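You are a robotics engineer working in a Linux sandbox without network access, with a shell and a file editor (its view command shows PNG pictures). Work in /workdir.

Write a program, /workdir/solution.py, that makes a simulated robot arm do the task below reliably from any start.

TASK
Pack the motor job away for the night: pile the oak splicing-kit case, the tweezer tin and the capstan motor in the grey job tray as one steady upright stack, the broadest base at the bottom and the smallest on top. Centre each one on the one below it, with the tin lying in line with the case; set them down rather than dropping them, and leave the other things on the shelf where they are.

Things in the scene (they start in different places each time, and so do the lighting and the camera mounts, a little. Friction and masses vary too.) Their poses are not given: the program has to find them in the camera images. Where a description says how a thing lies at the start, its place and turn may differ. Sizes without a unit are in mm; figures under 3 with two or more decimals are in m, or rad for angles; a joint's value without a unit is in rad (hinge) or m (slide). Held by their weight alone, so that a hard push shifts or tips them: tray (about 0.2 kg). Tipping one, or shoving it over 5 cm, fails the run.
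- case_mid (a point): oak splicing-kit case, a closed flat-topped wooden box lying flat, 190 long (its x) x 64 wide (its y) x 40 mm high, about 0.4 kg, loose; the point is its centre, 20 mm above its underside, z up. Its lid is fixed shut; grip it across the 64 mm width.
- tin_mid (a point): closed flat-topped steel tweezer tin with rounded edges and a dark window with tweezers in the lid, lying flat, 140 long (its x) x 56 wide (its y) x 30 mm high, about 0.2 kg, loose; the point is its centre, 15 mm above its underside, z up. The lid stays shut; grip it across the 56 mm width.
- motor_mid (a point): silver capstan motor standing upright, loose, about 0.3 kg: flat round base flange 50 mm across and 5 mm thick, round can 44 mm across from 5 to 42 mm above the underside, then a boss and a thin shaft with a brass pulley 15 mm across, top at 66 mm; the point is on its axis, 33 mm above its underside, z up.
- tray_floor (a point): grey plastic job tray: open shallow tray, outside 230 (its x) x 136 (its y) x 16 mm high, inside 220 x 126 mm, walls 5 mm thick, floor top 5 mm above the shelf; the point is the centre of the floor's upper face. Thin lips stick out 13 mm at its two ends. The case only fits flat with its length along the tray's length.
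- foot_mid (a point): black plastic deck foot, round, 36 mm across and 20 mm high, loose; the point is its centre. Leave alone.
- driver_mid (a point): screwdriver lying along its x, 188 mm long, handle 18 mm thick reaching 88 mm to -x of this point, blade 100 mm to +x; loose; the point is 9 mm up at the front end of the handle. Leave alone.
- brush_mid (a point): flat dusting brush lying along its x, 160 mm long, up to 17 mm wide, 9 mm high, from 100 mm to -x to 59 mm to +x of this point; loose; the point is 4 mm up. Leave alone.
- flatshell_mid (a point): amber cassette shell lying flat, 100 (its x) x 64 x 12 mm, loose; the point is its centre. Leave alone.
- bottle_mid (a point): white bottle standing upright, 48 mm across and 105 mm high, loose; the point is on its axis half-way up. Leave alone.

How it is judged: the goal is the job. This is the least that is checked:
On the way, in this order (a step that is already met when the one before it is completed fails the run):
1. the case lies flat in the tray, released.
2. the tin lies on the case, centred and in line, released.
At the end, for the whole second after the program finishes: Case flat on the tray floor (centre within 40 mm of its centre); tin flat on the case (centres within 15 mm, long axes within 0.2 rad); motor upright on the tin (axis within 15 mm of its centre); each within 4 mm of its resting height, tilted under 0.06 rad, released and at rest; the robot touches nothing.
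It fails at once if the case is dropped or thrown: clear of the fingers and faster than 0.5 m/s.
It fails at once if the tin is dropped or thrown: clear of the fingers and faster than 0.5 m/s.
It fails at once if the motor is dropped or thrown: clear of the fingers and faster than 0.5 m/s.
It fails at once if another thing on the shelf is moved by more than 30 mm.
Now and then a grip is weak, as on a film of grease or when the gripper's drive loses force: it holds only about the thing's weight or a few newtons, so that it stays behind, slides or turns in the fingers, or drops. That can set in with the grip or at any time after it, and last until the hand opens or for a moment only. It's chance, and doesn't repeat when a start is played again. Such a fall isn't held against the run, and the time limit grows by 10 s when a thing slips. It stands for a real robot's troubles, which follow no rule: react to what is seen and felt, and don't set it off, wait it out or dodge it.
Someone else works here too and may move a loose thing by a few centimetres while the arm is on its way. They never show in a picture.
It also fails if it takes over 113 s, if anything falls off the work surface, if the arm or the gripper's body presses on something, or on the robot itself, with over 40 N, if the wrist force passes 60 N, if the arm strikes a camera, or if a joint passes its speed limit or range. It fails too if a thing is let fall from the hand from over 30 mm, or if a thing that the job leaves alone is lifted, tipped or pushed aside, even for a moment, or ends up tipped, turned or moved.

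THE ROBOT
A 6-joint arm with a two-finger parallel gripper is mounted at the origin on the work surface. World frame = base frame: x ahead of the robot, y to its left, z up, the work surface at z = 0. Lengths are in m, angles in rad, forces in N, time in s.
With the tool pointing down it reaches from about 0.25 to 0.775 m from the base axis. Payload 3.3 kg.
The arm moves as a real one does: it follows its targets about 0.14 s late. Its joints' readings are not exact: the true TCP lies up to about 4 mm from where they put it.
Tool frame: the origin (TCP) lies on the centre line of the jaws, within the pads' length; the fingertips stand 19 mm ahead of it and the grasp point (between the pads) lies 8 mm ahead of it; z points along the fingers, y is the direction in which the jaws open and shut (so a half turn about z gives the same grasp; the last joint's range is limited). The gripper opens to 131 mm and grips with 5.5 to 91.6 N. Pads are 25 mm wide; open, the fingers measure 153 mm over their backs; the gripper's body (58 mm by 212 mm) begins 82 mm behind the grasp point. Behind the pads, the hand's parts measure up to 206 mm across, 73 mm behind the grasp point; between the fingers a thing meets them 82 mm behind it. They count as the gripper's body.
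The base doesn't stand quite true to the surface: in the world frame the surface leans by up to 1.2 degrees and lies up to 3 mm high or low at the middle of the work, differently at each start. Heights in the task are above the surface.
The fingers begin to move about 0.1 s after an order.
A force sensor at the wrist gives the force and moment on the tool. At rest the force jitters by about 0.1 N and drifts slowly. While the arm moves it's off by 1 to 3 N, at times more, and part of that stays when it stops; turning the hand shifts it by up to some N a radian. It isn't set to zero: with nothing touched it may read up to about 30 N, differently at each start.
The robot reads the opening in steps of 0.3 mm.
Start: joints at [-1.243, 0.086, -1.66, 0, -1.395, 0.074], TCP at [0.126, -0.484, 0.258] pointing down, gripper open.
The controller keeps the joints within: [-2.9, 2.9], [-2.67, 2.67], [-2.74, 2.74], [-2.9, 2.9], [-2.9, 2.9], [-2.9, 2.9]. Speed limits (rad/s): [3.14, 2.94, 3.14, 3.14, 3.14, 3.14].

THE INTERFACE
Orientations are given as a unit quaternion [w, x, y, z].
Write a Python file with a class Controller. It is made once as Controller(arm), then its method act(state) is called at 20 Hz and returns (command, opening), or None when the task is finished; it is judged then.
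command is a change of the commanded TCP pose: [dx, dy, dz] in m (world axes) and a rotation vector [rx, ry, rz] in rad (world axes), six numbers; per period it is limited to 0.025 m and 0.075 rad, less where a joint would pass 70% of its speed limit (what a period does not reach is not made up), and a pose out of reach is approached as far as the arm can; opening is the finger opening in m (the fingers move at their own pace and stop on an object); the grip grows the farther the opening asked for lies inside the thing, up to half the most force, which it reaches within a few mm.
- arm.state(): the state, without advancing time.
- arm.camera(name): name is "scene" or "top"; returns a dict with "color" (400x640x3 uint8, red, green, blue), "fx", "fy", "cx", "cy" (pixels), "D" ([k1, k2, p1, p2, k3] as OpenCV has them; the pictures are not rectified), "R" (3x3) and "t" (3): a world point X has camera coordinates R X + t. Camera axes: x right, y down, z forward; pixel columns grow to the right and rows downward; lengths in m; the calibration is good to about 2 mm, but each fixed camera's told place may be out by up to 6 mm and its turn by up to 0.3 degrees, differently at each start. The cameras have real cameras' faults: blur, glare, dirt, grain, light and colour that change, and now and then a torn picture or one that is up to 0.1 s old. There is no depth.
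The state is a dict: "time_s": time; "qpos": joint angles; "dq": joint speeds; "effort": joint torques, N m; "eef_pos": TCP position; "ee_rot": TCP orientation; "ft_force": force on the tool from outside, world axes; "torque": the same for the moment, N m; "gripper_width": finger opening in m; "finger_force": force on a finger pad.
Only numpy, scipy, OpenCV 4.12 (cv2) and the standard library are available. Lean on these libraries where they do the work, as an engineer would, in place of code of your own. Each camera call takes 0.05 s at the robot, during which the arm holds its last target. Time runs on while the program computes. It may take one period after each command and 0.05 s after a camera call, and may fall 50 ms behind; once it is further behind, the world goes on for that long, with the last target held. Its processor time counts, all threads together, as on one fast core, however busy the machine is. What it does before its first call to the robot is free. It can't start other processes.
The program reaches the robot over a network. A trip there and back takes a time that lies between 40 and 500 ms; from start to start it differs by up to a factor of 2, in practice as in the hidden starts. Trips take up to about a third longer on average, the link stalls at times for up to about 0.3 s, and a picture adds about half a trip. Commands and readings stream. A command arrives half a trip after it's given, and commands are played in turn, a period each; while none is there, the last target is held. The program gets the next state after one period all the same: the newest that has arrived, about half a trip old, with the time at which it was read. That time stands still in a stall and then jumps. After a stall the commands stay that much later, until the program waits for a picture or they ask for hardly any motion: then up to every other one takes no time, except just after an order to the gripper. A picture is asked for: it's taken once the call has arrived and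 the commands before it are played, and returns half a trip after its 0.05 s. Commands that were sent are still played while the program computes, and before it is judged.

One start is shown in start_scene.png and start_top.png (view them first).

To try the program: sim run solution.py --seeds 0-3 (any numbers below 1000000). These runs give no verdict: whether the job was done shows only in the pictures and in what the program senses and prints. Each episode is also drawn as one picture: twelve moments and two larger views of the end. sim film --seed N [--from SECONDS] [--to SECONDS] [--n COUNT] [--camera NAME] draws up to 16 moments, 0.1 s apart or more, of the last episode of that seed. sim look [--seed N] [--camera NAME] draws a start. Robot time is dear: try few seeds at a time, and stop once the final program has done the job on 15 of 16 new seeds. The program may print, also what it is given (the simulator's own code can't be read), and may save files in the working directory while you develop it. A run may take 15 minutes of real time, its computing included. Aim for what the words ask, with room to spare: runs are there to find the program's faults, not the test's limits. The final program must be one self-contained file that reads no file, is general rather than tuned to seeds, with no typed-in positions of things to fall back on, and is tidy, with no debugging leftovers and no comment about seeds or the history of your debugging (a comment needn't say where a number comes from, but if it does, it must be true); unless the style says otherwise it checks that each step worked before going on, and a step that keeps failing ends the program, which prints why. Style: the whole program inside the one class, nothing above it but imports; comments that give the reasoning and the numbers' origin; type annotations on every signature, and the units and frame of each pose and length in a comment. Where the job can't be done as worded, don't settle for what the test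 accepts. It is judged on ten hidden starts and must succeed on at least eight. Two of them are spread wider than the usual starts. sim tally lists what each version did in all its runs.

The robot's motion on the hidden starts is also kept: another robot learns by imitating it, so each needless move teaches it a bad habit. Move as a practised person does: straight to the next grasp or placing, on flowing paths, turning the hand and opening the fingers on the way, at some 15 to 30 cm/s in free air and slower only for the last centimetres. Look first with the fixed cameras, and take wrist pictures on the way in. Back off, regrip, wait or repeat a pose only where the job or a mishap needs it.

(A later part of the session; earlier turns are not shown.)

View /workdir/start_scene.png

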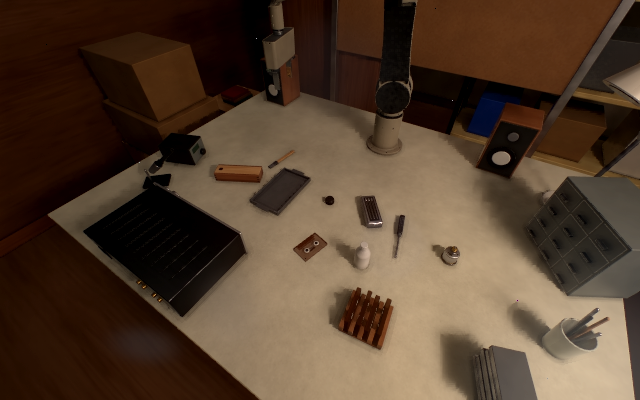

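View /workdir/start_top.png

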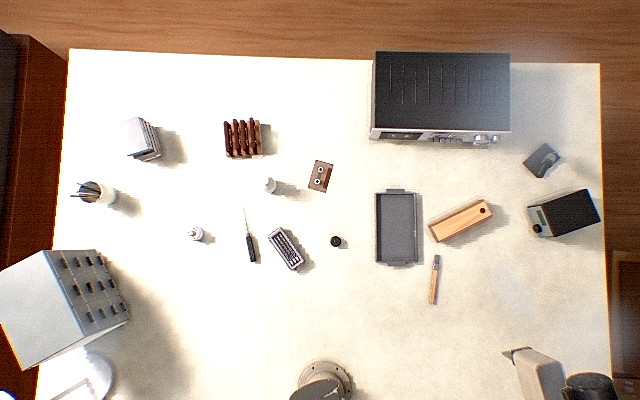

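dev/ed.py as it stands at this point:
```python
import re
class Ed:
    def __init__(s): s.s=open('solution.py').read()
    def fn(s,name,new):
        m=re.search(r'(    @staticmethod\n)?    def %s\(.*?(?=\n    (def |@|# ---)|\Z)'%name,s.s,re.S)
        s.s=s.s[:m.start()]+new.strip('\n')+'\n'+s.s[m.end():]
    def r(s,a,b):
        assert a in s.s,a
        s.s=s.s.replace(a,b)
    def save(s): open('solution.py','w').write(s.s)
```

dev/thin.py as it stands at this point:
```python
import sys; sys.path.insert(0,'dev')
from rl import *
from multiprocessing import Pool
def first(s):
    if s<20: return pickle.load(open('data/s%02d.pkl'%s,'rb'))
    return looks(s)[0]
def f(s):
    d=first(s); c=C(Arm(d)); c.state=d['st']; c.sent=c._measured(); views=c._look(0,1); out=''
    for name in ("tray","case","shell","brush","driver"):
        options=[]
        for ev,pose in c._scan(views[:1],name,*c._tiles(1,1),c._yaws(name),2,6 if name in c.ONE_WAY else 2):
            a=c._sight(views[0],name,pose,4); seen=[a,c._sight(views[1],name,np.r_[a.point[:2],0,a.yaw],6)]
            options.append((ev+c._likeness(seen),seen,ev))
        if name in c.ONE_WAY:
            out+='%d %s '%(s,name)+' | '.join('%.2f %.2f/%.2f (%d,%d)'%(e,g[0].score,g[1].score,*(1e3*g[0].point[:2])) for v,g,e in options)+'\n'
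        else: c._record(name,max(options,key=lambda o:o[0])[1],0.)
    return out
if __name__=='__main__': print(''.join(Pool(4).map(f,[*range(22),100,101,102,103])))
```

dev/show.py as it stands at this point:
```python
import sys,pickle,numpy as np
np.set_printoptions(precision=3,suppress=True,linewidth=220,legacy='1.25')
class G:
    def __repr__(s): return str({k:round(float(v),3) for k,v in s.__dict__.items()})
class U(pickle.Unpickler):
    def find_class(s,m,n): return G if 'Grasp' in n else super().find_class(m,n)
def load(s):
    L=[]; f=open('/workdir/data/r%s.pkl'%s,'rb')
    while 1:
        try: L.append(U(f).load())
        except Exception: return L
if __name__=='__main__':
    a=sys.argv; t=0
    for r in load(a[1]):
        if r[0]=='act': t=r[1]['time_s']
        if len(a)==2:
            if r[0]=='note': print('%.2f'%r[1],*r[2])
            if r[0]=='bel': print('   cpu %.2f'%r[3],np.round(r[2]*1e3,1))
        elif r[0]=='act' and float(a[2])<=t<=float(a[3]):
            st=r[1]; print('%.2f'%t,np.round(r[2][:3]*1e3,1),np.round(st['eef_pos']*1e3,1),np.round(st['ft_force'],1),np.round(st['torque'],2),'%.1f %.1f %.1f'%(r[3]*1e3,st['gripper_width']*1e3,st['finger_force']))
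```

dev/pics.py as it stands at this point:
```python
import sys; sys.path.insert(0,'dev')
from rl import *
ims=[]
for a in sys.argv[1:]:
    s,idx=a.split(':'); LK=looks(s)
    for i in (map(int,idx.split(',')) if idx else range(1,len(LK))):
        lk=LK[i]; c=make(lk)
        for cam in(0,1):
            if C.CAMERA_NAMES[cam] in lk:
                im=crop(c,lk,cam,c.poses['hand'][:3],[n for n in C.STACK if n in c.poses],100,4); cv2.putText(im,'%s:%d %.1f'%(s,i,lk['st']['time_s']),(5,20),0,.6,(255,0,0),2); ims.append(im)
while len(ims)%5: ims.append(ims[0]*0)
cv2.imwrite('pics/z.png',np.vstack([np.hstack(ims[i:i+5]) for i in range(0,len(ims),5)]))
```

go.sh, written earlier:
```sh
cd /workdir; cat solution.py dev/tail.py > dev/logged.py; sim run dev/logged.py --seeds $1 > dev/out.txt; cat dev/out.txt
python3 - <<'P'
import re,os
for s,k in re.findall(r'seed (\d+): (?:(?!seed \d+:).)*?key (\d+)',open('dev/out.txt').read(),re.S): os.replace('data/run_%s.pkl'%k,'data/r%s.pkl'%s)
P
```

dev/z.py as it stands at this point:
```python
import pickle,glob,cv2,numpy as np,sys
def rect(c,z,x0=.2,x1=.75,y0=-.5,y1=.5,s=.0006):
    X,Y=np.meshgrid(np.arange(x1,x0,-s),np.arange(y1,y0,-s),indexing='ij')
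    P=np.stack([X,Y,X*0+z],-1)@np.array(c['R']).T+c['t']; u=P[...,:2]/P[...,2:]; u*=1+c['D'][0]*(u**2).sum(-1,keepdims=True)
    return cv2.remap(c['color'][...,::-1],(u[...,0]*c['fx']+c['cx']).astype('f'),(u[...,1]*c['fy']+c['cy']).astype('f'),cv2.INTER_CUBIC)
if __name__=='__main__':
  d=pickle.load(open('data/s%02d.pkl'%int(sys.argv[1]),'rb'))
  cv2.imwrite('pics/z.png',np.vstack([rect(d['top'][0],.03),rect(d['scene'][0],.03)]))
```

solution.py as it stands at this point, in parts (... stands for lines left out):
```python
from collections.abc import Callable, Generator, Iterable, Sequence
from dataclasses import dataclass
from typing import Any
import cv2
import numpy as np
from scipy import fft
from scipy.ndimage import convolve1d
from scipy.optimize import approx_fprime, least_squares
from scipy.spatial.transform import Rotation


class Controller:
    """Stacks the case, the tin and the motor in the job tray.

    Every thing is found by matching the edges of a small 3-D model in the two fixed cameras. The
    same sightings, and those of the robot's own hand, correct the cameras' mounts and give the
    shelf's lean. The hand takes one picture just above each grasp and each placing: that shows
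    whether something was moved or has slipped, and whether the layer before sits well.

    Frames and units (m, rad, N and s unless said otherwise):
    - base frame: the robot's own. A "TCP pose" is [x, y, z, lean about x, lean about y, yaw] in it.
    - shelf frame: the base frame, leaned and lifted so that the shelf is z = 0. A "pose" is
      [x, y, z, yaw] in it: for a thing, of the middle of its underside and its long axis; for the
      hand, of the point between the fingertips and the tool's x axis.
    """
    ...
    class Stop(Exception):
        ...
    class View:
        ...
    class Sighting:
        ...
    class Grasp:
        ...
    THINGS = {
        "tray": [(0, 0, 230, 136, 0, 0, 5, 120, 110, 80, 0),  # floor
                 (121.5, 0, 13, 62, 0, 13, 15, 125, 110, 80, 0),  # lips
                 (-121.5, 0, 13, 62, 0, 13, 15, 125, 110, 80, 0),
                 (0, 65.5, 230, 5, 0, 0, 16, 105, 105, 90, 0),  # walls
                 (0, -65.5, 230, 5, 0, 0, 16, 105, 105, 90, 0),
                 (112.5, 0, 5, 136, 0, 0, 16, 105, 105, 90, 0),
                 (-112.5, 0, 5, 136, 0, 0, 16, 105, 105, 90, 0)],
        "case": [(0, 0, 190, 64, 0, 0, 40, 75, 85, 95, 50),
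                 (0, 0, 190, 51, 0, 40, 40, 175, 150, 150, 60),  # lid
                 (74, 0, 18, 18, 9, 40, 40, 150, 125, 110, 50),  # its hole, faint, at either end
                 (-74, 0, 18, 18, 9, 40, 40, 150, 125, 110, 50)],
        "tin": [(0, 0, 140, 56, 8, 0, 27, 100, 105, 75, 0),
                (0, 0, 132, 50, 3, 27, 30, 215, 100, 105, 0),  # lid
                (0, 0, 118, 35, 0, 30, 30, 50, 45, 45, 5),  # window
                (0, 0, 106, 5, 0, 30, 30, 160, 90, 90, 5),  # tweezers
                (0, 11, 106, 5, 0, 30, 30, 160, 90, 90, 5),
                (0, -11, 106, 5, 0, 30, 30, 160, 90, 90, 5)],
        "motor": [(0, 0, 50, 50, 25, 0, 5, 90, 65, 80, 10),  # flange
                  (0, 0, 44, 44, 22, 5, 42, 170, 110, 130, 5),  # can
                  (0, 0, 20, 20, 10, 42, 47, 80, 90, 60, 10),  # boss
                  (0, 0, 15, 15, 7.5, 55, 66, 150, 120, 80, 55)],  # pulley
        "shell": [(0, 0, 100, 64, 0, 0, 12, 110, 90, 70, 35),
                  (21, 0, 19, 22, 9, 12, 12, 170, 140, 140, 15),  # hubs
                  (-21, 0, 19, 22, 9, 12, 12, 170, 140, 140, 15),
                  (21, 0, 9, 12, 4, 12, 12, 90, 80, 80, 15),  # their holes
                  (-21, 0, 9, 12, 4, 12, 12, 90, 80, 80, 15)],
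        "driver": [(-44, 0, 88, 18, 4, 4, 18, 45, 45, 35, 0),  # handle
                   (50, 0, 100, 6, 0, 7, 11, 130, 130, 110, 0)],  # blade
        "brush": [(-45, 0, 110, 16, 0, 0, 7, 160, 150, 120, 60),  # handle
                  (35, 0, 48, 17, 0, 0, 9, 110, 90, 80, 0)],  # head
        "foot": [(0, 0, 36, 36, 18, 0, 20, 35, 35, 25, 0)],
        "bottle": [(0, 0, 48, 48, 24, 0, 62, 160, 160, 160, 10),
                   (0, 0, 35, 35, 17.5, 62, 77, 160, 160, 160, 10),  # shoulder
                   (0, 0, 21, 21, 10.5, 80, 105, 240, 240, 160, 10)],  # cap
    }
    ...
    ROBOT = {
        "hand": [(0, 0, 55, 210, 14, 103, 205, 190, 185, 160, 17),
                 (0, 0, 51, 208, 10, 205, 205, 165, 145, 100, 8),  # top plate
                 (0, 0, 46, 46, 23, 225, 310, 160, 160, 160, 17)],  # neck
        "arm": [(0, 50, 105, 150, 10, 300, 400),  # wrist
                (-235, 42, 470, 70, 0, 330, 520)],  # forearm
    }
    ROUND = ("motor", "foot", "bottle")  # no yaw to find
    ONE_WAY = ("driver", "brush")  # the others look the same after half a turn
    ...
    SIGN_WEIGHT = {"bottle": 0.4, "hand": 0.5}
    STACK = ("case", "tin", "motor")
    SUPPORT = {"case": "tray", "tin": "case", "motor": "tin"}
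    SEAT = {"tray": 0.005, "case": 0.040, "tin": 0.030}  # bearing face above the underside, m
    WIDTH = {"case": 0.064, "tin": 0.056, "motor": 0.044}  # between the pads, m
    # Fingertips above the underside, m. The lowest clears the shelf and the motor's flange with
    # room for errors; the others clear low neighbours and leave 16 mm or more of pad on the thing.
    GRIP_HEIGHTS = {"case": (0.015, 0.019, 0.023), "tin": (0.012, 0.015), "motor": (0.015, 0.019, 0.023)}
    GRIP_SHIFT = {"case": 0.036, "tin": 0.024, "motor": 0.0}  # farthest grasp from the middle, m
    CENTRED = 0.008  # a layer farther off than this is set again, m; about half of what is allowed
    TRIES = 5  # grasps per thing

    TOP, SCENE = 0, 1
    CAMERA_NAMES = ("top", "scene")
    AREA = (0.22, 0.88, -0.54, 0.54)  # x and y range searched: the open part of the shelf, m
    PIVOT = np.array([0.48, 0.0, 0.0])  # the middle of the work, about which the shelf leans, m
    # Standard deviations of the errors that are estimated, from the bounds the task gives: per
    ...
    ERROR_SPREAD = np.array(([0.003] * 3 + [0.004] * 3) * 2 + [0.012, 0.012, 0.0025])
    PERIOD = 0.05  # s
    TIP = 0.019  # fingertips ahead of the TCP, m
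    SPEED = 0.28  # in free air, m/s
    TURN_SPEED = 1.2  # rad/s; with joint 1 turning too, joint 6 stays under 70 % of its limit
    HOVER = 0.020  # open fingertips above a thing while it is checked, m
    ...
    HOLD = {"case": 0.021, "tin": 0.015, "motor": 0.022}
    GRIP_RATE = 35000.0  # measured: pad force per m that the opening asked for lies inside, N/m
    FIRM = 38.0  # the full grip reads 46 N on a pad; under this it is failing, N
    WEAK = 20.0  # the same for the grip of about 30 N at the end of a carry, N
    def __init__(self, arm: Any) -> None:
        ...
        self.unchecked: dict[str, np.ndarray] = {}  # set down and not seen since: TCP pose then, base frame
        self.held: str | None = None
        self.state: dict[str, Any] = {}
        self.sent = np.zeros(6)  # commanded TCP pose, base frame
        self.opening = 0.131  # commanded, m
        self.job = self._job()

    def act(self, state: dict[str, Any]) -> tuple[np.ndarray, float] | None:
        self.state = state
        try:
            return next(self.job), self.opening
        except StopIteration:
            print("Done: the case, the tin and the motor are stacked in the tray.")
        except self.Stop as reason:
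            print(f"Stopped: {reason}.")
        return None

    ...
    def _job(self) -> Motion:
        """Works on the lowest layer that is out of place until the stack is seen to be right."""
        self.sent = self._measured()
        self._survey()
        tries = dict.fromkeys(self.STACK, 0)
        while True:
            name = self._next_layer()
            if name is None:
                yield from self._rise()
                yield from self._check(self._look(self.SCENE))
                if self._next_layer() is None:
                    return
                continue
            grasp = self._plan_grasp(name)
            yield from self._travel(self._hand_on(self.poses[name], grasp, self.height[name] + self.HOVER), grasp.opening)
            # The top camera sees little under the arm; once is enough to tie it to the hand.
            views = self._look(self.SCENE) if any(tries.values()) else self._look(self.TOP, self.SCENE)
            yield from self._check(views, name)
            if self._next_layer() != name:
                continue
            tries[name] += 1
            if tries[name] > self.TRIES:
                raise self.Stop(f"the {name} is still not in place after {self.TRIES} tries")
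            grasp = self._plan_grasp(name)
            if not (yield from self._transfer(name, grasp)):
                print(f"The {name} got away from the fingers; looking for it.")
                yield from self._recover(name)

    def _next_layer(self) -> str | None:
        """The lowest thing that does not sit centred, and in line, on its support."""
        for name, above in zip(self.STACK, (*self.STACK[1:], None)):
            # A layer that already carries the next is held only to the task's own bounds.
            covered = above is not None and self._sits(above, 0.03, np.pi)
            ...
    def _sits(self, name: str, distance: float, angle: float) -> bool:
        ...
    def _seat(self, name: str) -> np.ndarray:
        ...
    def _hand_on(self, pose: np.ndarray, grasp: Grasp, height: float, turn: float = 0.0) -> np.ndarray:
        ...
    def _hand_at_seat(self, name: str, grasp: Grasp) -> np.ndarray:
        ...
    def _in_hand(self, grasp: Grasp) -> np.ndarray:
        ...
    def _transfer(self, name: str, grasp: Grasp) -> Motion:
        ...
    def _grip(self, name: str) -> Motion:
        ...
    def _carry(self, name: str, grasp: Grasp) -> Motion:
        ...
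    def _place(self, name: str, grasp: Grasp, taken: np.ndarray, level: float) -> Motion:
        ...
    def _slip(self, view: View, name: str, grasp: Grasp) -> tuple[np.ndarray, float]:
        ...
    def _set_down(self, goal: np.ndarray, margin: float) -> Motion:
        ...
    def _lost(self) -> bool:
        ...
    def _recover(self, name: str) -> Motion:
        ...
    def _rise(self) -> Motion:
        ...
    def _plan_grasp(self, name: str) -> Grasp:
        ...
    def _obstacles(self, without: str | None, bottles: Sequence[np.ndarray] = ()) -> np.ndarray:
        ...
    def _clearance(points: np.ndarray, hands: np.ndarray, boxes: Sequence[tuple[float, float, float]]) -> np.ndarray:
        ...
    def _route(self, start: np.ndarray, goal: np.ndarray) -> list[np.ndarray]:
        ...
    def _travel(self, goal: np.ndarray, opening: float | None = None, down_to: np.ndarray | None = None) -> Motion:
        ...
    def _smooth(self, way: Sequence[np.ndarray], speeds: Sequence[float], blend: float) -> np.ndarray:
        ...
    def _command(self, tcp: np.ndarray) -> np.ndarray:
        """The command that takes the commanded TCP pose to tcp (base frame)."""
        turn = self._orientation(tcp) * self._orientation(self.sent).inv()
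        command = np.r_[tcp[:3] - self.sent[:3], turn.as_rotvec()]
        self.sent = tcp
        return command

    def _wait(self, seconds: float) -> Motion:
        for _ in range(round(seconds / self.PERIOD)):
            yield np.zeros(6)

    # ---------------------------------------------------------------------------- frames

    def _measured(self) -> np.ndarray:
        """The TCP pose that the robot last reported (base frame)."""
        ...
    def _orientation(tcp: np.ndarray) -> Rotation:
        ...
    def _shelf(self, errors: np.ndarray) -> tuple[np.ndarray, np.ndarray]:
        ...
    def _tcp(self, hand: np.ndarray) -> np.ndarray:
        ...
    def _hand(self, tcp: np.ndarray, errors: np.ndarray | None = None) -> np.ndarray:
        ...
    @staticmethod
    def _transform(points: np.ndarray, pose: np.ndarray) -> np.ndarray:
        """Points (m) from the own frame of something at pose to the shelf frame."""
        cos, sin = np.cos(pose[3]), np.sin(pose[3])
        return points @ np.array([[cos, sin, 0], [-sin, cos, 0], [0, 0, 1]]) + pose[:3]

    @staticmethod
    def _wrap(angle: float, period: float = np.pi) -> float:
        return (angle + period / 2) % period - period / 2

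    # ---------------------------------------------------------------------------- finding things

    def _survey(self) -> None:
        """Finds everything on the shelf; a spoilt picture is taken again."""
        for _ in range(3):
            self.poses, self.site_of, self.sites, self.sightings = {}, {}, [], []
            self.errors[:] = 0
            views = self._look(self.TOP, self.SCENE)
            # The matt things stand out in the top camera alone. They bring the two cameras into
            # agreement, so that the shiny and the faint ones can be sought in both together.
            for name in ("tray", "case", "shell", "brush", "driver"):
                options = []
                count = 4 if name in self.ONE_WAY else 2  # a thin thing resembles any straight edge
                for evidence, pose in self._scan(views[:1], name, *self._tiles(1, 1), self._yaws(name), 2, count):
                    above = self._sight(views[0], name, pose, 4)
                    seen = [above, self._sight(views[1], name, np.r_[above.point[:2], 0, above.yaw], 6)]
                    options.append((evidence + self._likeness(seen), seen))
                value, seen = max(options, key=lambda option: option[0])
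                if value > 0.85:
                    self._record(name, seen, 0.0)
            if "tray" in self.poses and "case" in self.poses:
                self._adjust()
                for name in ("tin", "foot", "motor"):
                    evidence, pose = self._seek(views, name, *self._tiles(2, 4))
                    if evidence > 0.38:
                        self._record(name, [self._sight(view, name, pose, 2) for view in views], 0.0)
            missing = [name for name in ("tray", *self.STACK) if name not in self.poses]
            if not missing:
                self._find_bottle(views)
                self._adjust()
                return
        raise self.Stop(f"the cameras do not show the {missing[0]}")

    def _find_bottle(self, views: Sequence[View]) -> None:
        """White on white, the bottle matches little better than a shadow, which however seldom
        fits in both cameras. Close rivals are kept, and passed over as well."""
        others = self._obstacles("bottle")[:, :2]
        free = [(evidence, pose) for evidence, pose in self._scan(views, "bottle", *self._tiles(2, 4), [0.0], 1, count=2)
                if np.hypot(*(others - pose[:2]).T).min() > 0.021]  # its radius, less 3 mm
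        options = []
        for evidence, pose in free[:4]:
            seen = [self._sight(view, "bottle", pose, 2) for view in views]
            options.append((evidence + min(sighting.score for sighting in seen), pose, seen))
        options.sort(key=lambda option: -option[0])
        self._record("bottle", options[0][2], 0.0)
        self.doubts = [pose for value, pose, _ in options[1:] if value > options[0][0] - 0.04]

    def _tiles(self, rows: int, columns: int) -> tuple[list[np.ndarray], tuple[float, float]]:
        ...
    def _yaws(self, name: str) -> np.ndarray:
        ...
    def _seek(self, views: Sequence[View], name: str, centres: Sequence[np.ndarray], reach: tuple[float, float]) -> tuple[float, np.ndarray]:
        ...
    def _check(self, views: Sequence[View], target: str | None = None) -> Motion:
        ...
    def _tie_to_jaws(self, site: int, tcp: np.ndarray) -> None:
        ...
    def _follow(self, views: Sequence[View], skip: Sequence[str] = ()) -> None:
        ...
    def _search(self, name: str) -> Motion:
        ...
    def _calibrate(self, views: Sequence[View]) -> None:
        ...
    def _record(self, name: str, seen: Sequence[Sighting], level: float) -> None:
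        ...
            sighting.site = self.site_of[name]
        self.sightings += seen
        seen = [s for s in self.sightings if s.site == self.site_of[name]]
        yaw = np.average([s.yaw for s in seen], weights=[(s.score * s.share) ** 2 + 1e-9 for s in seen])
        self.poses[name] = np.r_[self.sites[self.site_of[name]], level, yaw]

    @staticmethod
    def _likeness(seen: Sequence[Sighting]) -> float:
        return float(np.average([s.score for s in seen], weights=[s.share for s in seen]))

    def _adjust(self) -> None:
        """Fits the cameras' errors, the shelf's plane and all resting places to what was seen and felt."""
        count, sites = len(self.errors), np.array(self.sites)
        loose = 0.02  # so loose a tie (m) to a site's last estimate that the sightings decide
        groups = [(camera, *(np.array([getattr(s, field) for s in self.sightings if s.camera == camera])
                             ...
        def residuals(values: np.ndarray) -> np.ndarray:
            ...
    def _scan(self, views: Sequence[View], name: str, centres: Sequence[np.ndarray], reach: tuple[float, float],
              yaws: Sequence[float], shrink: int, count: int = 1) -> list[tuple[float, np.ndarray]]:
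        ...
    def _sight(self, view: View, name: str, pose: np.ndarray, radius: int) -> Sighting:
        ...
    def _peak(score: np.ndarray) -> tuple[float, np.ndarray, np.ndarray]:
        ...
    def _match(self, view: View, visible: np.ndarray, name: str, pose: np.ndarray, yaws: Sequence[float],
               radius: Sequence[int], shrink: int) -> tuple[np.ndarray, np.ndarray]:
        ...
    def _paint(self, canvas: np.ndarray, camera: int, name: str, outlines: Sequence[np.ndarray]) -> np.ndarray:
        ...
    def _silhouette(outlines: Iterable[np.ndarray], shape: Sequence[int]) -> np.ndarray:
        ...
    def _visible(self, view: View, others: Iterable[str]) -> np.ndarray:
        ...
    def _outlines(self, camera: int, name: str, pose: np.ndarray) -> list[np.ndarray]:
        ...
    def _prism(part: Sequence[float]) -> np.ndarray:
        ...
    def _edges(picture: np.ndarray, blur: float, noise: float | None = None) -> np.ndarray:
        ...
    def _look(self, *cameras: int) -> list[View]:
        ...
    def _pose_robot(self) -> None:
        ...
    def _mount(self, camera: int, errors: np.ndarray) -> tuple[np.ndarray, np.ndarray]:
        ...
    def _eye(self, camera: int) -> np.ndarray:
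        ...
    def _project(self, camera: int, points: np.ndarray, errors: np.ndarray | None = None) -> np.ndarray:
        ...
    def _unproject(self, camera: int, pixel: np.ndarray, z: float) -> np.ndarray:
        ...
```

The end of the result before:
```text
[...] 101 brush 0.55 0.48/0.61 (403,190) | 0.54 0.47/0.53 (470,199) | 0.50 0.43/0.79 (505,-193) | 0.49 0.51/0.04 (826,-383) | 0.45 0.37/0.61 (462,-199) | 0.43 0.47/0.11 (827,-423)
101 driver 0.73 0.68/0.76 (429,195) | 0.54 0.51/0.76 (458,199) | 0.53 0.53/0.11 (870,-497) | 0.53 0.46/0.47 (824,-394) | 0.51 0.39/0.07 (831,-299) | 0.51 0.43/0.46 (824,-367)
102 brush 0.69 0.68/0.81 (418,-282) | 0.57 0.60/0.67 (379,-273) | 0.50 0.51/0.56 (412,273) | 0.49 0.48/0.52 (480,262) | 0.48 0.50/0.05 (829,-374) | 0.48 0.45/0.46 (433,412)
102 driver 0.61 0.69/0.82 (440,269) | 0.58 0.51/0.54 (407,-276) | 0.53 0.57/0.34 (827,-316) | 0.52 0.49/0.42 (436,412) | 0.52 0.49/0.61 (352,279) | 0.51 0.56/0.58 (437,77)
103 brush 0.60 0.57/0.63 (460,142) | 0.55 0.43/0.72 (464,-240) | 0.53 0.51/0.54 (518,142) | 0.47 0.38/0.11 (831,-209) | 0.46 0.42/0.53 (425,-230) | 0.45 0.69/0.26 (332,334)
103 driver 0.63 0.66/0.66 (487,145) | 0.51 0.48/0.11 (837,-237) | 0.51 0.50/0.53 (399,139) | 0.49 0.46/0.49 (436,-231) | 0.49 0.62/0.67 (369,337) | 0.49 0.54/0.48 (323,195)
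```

```bash
cd /workdir && export OPENBLAS_NUM_THREADS=1; python3 - <<'P'
import sys; sys.path.insert(0,'dev')
from ed import Ed
e=Ed()
a=e.s.index('            for name in ("tray", "case", "shell", "brush", "driver"):\n')
b=e.s.index('            if "tray" in self.poses and "case" in self.poses:')
e.s=e.s[:a]+'''            # The driver and the brush resemble each other: the clearer one is taken, and blanked, first.
            for rivals in (["tray"], ["case"], ["shell"], self.ONE_WAY, self.ONE_WAY):
                value, name, seen = max((option for name in rivals if name not in self.poses
                                         for option in self._spot(views, name)), key=lambda option: option[0])
                if value > 0.85:
                    self._record(name, seen, 0.0)
'''+e.s[b:]
e.r('''    def _find_bottle(''','''    def _spot(self, views: Sequence[View], name: str) -> Iterable[tuple[float, str, list[Sighting]]]:
        """Where the top camera may show a thing, each place rated by its match in both cameras."""
        count = 4 if name in self.ONE_WAY else 2  # a thin thing resembles any straight edge
        for evidence, pose in self._scan(views[:1], name, *self._tiles(1, 1), self._yaws(name), 2, count):
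            above = self._sight(views[0], name, pose, 4)
            seen = [above, self._sight(views[1], name, np.r_[above.point[:2], 0, above.yaw], 6)]
            yield evidence + self._likeness(seen), name, seen

    def _find_bottle(''')
e.save()
P
cat > dev/sv.py <<'P'
import sys; sys.path.insert(0,'dev')
from thin import *
def g(s):
    d=first(s); c=C(Arm(d)); c.state=d['st']; c.sent=c._measured(); t=time.process_time(); c._survey(); t=time.process_time()-t
    im=draw(c,[(0,d['top'][0])],sc=1)[0]; cv2.putText(im,str(s),(5,20),0,.6,(255,0,0),2)
    return '%d %.1fs '%(s,t)+' '.join('%s(%d,%d)'%(n[:3],*(1e3*c.poses[n][:2])) if n in c.poses else n+':MISSING' for n in('driver','brush','bottle','foot','shell')),im
R=Pool(4).map(g,[int(a) for a in sys.argv[1:]])
for r in R: print(r[0])
ims=[r[1] for r in R]
while len(ims)%5: ims.append(ims[0]*0)
cv2.imwrite('pics/z.png',np.vstack([np.hstack(ims[i:i+5]) for i in range(0,len(ims),5)]))
P
python3 dev/sv.py $(seq 0 21) 100 101 102 103
```

View /workdir/pics/z.png

```text
0 2.1s dri(550,154) bru(471,-209) bot(717,228) foo(373,-123) she(711,-76)
1 1.7s dri(659,374) bru(387,-347) bot(654,164) foo(453,39) she(706,88)
2 2.4s dri(384,349) bru(569,-269) bot(697,164) foo(429,-43) she(842,77)
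3 2.4s dri(489,257) bru(494,-275) bot(638,188) foo(540,-11) she(690,-83)
4 3.0s dri(481,202) bru(339,-392) bot(635,166) foo(395,-22) she(676,-16)
5 2.4s dri(515,232) bru(461,-238) bot(647,158) foo(473,1) she(735,-76)
6 2.0s dri(472,203) bru(522,-206) bot(634,233) foo(454,53) she(684,43)
7 2.0s dri(450,264) bru(484,-231) bot(780,114) foo(622,77) she(849,-5)
8 1.8s dri(501,223) bru(553,-261) bot(682,170) foo(473,16) she(689,-3)
9 1.9s dri(473,299) bru(462,-223) bot(637,166) foo(414,-11) she(695,-26)
10 1.8s dri(624,111) bru(318,-348) bot(693,163) foo(496,6) she(707,-55)
11 1.8s dri(568,244) bru(497,-113) bot(679,174) foo(483,32) she(707,-12)
12 1.8s dri(479,207) bru(550,-184) bot(627,241) foo(419,8) she(680,137)
13 2.1s dri(510,226) bru(419,-97) bot(715,164) foo(538,-24) she(710,-21)
14 1.9s dri(517,218) bru(466,-268) bot(706,195) foo(701,-80) she(744,51)
15 1.7s dri(459,248) bru(449,-195) bot(686,179) foo(520,-2) she(693,41)
16 1.8s dri(527,234) bru(660,-292) bot(695,206) foo(509,0) she(704,24)
17 1.8s dri(491,234) bru(367,-90) bot(673,211) foo(449,21) she(721,67)
18 2.2s dri(438,210) bru(474,-225) bot(670,177) foo(447,-6) she(682,52)
19 2.2s dri(506,191) bru(464,-258) bot(654,229) foo(547,15) she(669,-3)
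20 1.8s dri(609,91) bru(456,-255) bot(699,184) foo(467,-15) she(685,-16)
21 1.8s dri(503,200) bru(370,-339) bot(672,155) foo(594,-4) she(746,-9)
100 1.8s dri(492,256) bru(519,-254) bot(655,220) foo(514,9) she(684,-44)
101 2.7s dri(432,198) bru(507,-191) bot(706,202) foo(663,42) she(684,-39)
102 1.8s dri(437,266) bru(413,-285) bot(652,191) foo(487,16) she(666,86)
103 2.6s dri(486,137) bru(468,-239) bot(643,176) foo(414,-15) she(756,14)
```

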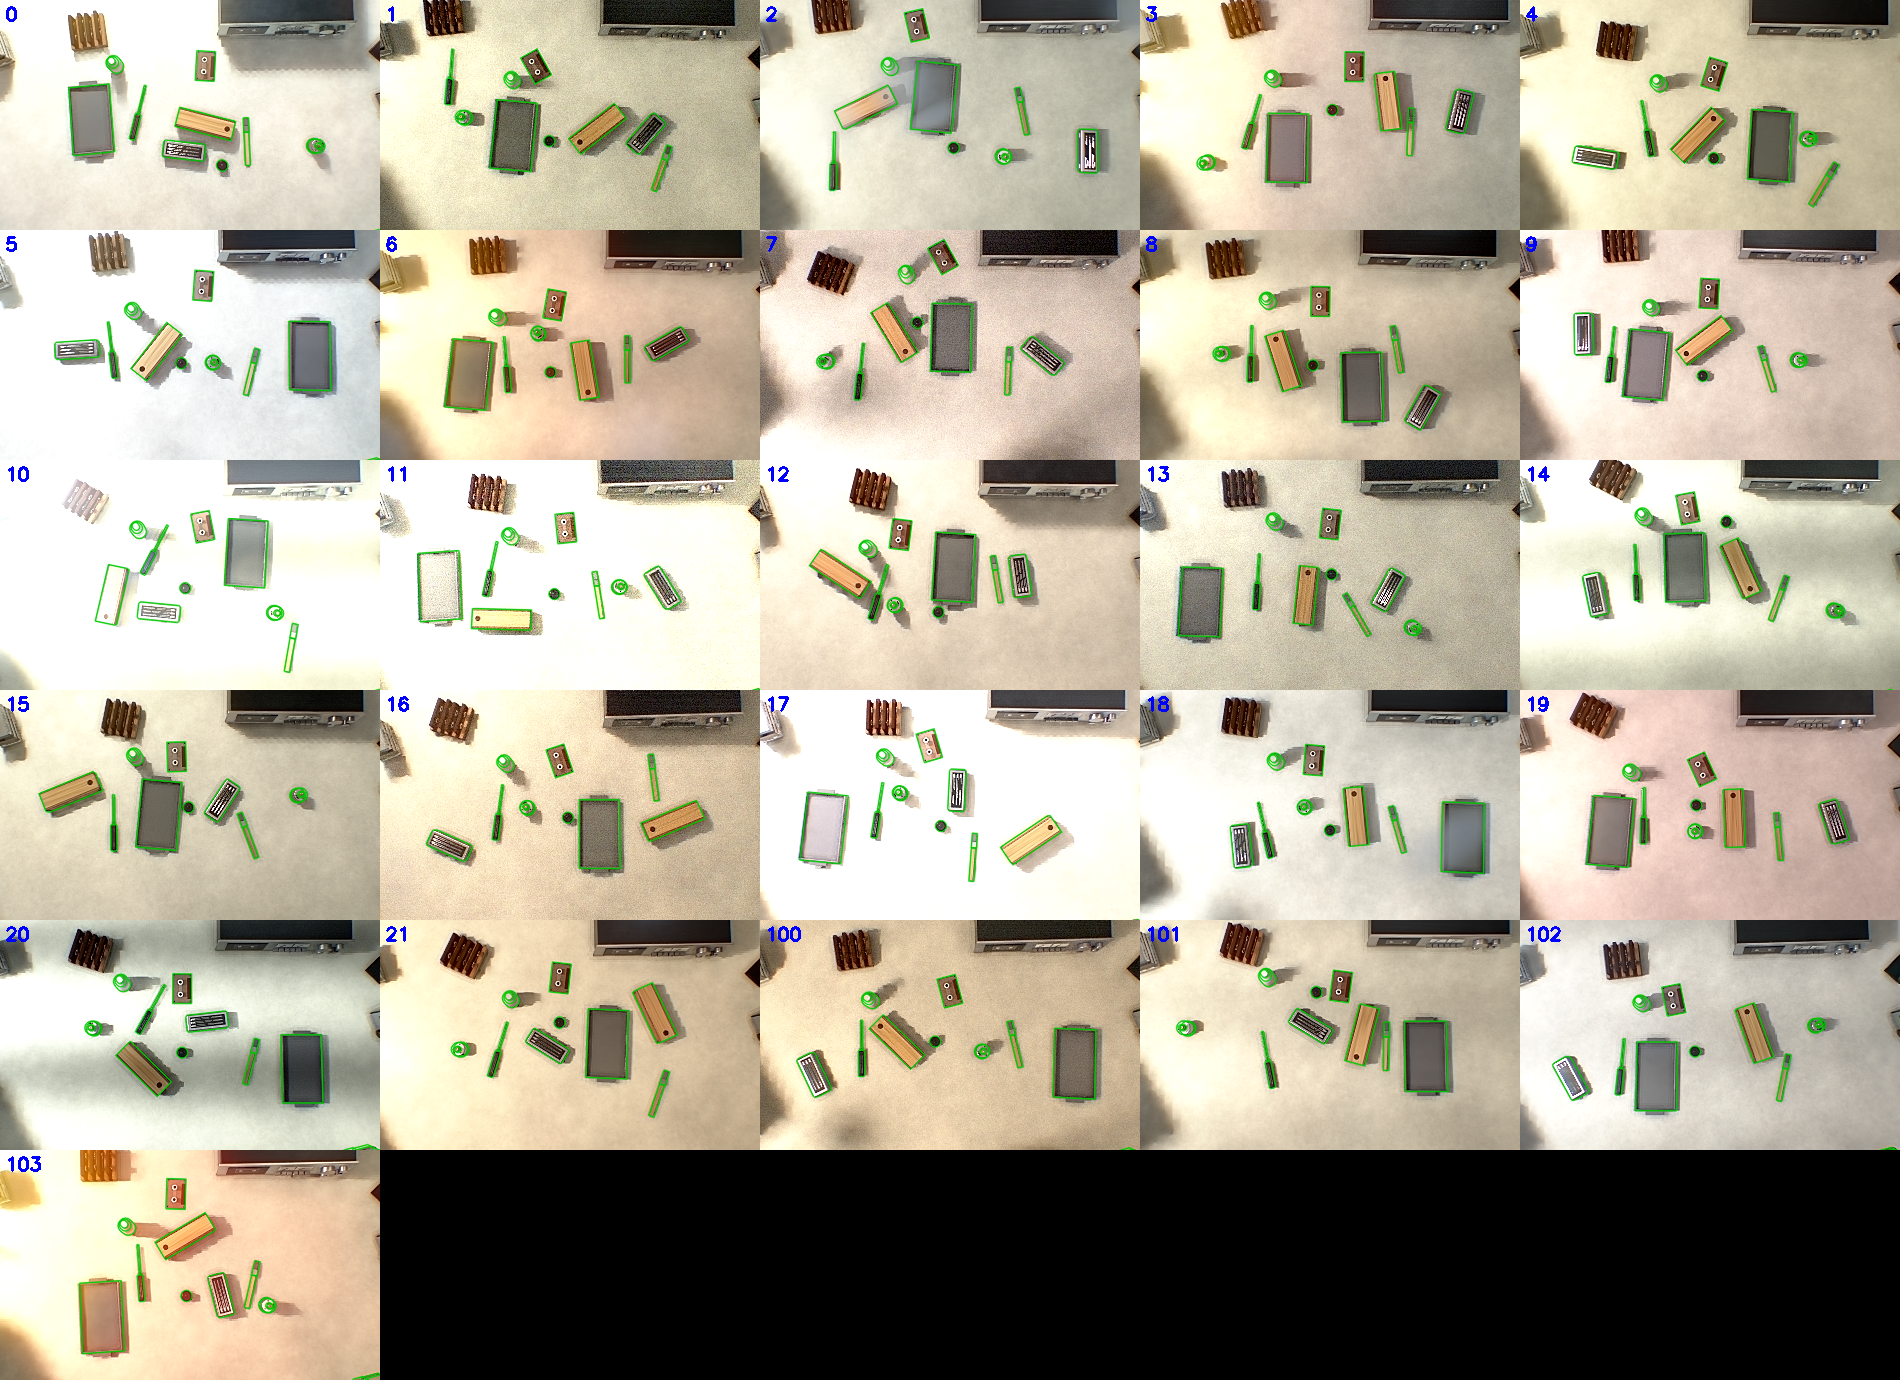

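```bash
cd /workdir && export OPENBLAS_NUM_THREADS=1; python3 - <<'P'
import sys; sys.path.insert(0,'dev')
from ed import Ed
e=Ed()
e.r('''    shelf's lean. The hand takes one picture just above each grasp and each placing: that shows
    whether something was moved or has slipped, and whether the layer before sits well.
''','''    shelf's lean. One picture is taken with the hand just above each grasp and each placing: it
    shows whether something was moved or has slipped, and whether the layer before sits well. The
    limits put on matching scores were chosen from camera pictures, between true and false matches.
''')
e.r('''            grasp = self._plan_grasp(name)
            yield from self._travel(self._hand_on(self.poses[name], grasp, self.height[name] + self.HOVER), grasp.opening)
            # The top camera sees little under the arm; once is enough to tie it to the hand.
            views = self._look(self.SCENE) if any(tries.values()) else self._look(self.TOP, self.SCENE)
            yield from self._check(views, name)
            if self._next_layer() != name:
                continue
            tries[name] += 1
            if tries[name] > self.TRIES:
                raise self.Stop(f"the {name} is still not in place after {self.TRIES} tries")
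''','''            if tries[name] == self.TRIES:
                raise self.Stop(f"the {name} is still not in place after {self.TRIES} tries")
            tries[name] += 1
            grasp = self._plan_grasp(name)
            yield from self._travel(self._hand_on(self.poses[name], grasp, self.height[name] + self.HOVER), grasp.opening)
            # The top camera sees little under the arm; once is enough to tie it to the hand.
            views = self._look(self.SCENE) if sum(tries.values()) > 1 else self._look(self.TOP, self.SCENE)
            yield from self._check(views, name)
            if self._next_layer() != name:
                continue
''')
e.r("    TRIES = 5  # grasps per thing","    TRIES = 6  # approaches per thing")
e.r('''-> tuple[np.ndarray, float] | None:
''','''-> tuple[np.ndarray, float] | None:
        """The next change of the TCP pose (m and rad, base frame) and opening (m), or None at the end."""
''')
e.r('''period: float = np.pi) -> float:
''','''period: float = np.pi) -> float:
        """The equivalent angle (rad) nearest to zero; by default half a turn makes no difference."""
''')
e.r('''    def _likeness(seen: Sequence[Sighting]) -> float:
''','''    def _likeness(seen: Sequence[Sighting]) -> float:
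        """The mean score of sightings, each counted by how much of the thing it shows."""
''')
e.r('''    def _wait(self, seconds: float) -> Motion:
''','''    def _wait(self, seconds: float) -> Motion:
        """Holds the present target."""
''')
e.save()
P
python3 - <<'P'
import ast
t=ast.parse(open('/workdir/solution.py').read())
print([type(n).__name__ for n in t.body])
for n in ast.walk(t):
    if isinstance(n,ast.FunctionDef):
        if n.returns is None or any(a.annotation is None for a in n.args.args if a.arg!='self'): print('unannotated',n.name)
import re
s=open('/workdir/solution.py').read()
for n in set(re.findall(r'def (_\w+)',s))|set(re.findall(r'^    ([A-Z_]+) =',s,re.M)):
    if len(re.findall(r'\b%s\b'%n,s))<2: print('unused',n)
print(max(map(len,s.splitlines())), re.findall(r'(?i)seed|debug',s))
P
sim run solution.py --seeds 200-203
```

```text
['ImportFrom', 'ImportFrom', 'ImportFrom', 'Import', 'Import', 'ImportFrom', 'ImportFrom', 'ImportFrom', 'ImportFrom', 'ClassDef']
unused __init__
141 []
seed 200: ran (29.88 s, 2.46 s of it while the program computed)
  peaks (forces smoothed over 0.04 s; joint_speed as a share of its limit): {'wrist_N': 20.55, 'joint_speed': 0.37}
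  printed:
    Done: the case, the tin and the motor are stacked in the tray.
seed 201: ran (35.18 s, 2.22 s of it while the program computed)
  peaks (forces smoothed over 0.04 s; joint_speed as a share of its limit): {'wrist_N': 14.23, 'joint_speed': 0.25}
  printed:
    Done: the case, the tin and the motor are stacked in the tray.
seed 202: ran (33.97 s, 2.62 s of it while the program computed)
  peaks (forces smoothed over 0.04 s; joint_speed as a share of its limit): {'wrist_N': 12.76, 'joint_speed': 0.26}
  printed:
    Done: the case, the tin and the motor are stacked in the tray.
seed 203: ran (62.11 s, 6.75 s of it while the program computed)
  peaks (forces smoothed over 0.04 s; joint_speed as a share of its limit): {'wrist_N': 17.79, 'joint_speed': 0.28}; upsets: ['case was moved 23 mm at 3.6 s']
  printed:
    The tin got away from the fingers; looking for it.
    The tin got away from the fingers; looking for it.
    The tin got away from the fingers; looking for it.
    The tin got away from the fingers; looking for it.
    The tin got away from the fingers; looking for it.
    The tin got away from the fingers; looking for it.
    Stopped: the tin is still not in place after 6 tries.
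seed 200 drawn, picture: /workdir/pics/film_58_200.png
seed 201 drawn, picture: /workdir/pics/film_58_201.png
seed 202 drawn, picture: /workdir/pics/film_58_202.png
seed 203 drawn, picture: /workdir/pics/film_58_203.png
4 run
```

View /workdir/pics/film_58_203.png

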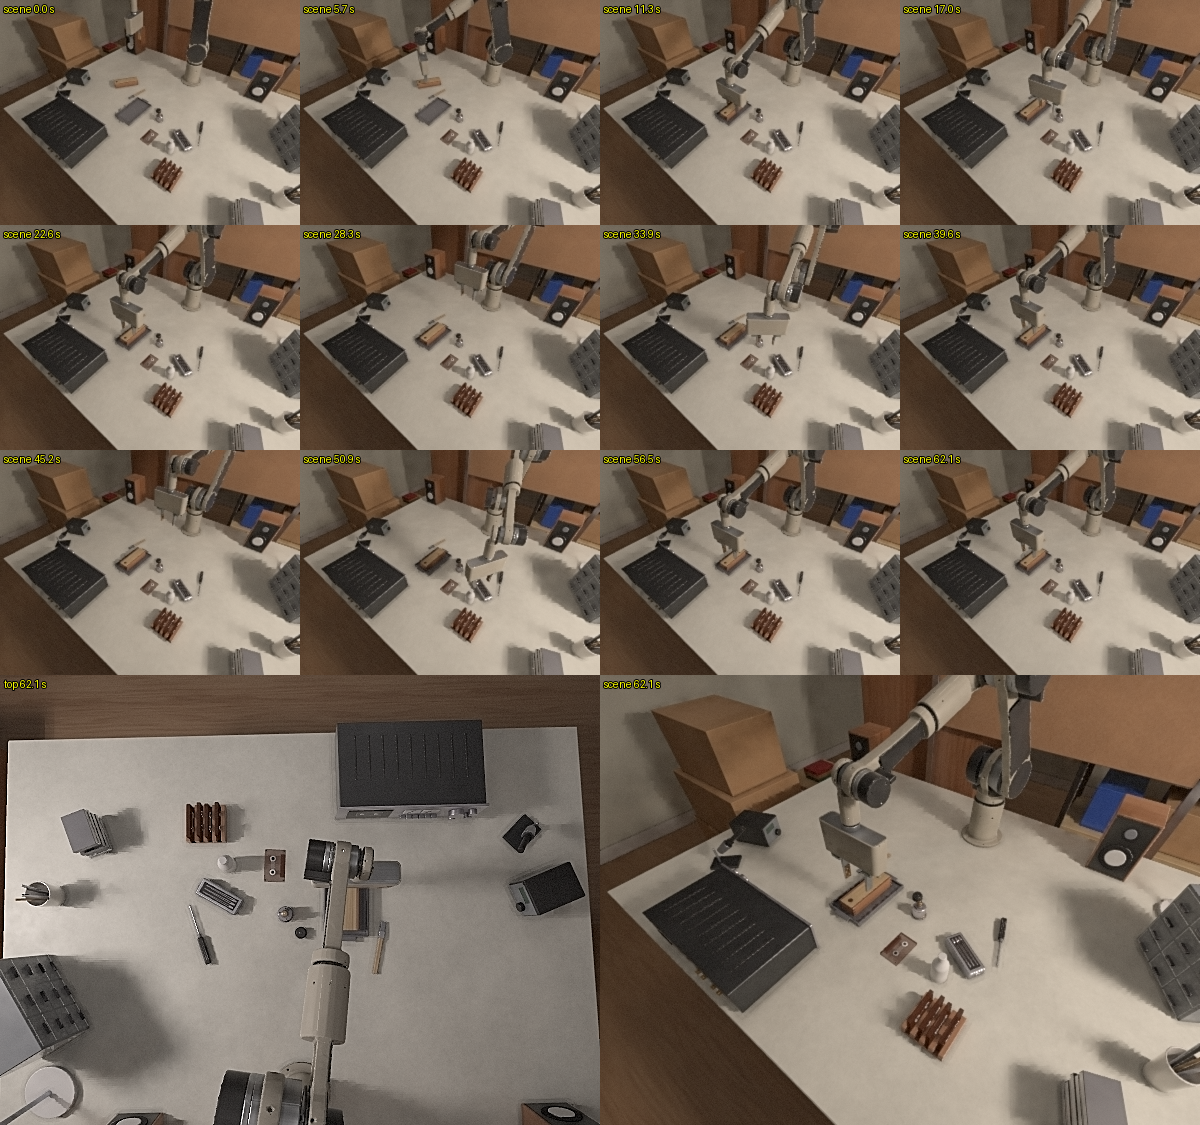

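```bash
cd /workdir && export OPENBLAS_NUM_THREADS=1; bash dev/go.sh 203 | grep -v -e drawn -e printed -e key; python3 dev/show.py 203 | grep -v cpu | head -70; python3 dev/pics.py 203:
```

View /workdir/pics/z.png

```text
seed 203: ran (29.49 s, 3.69 s of it while the program computed)
  peaks (forces smoothed over 0.04 s; joint_speed as a share of its limit): {'wrist_N': 13.44, 'joint_speed': 0.39}; upsets: ['case was moved 23 mm at 3.8 s']
    The tin got away from the fingers; looking for it.
    The tin got away from the fingers; looking for it.
    Stopped: there is no room for the fingers around the tin.
1 run
0.65 new tray [(0.58, 1.0), (0.55, 1.0)] [571.6, -151.5, 0.0]
0.65 new case [(0.65, 1.0), (0.72, 1.0)] [376.7, -401.4, 0.0]
0.65 new shell [(0.61, 1.0), (0.62, 1.0)] [679.1, 68.3, 0.0]
0.65 new driver [(0.69, 1.0), (0.62, 1.0)] [469.1, 297.9, 0.0]
0.65 new brush [(0.51, 1.0), (0.74, 0.99)] [441.1, -256.2, 0.0]
0.65 new tin [(0.71, 1.0), (0.48, 1.0)] [587.2, 234.9, 0.0]
0.65 new foot [(0.77, 1.0), (0.63, 1.0)] [472.5, -9.2, 0.0]
0.65 new motor [(0.61, 1.0), (0.45, 1.0)] [529.2, 36.7, 0.0]
0.65 new bottle [(0.39, 1.0), (0.26, 1.0)] [683.2, 210.1, 0.0]
5.22 sight hand 0 0.27 0.11 [3.9, -2.7]
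5.22 sight hand 1 0.58 0.77 [-0.6, -4.4]
5.22 rec case [(0.61, 0.42), (0.66, 0.9)] [-11.7, 19.8, 12.2]
5.22 grasp case {'offset': -0.0, 'height': 0.015, 'yaw': -0.655, 'turn': 0.623, 'opening': 0.084, 'room': 0.01} 0
9.28 sight hand 1 0.56 0.83 [1.9, 1.1]
9.28 sight case 1 0.52 0.54 [-2.4, -0.1]
9.28 sight hand 1 0.56 0.82 [1.3, 0.6]
9.28 slip [0.0, 0.0] 0.0
10.77 contact True 2.3 grip 9.806511998176575
13.68 sight hand 1 0.42 0.79 [2.1, 1.1]
13.68 rec case [(0.68, 1.0)] [-0.3, -0.2, 3.1]
13.68 SEARCH tin
14.59 new tin [(0.24, 1.0), (0.55, 1.0)] [571.9, -78.9, 45.0]
14.59 grasp tin {'offset': -0.0, 'height': 0.012, 'yaw': -0.055, 'turn': 0.025, 'opening': 0.082, 'room': 0.013} 0
18.90 SEARCH tin
19.73 new tin [(0.26, 0.1), (0.37, 0.94)] [611.0, -140.6, 45.0]
21.69 sight hand 1 0.53 0.85 [1.1, 0.4]
21.69 rec tin [(0.33, 0.76)] [0.0, 0.0, 13.6]
21.69 grasp tin {'offset': -0.0, 'height': 0.012, 'yaw': -0.009, 'turn': -0.02, 'opening': 0.082, 'room': 0.013} 0
24.31 SEARCH tin
25.18 new tin [(0.0, 0.01), (0.36, 0.53)] [649.6, -161.6, 5.0]
27.93 sight hand 1 0.57 0.64 [0.2, 0.7]
27.93 rec tin [(0.42, 0.3)] [0.0, 0.0, 0.2]
27.93 grasp tin {'offset': -0.0, 'height': 0.012, 'yaw': 1.456, 'turn': -1.486, 'opening': 0.082, 'room': -0.012} 0
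27.93 END {'case': [-0.1, 0.2], 'tin': [79.4, -10.7], 'motor': [-122.0, 199.9]}
```

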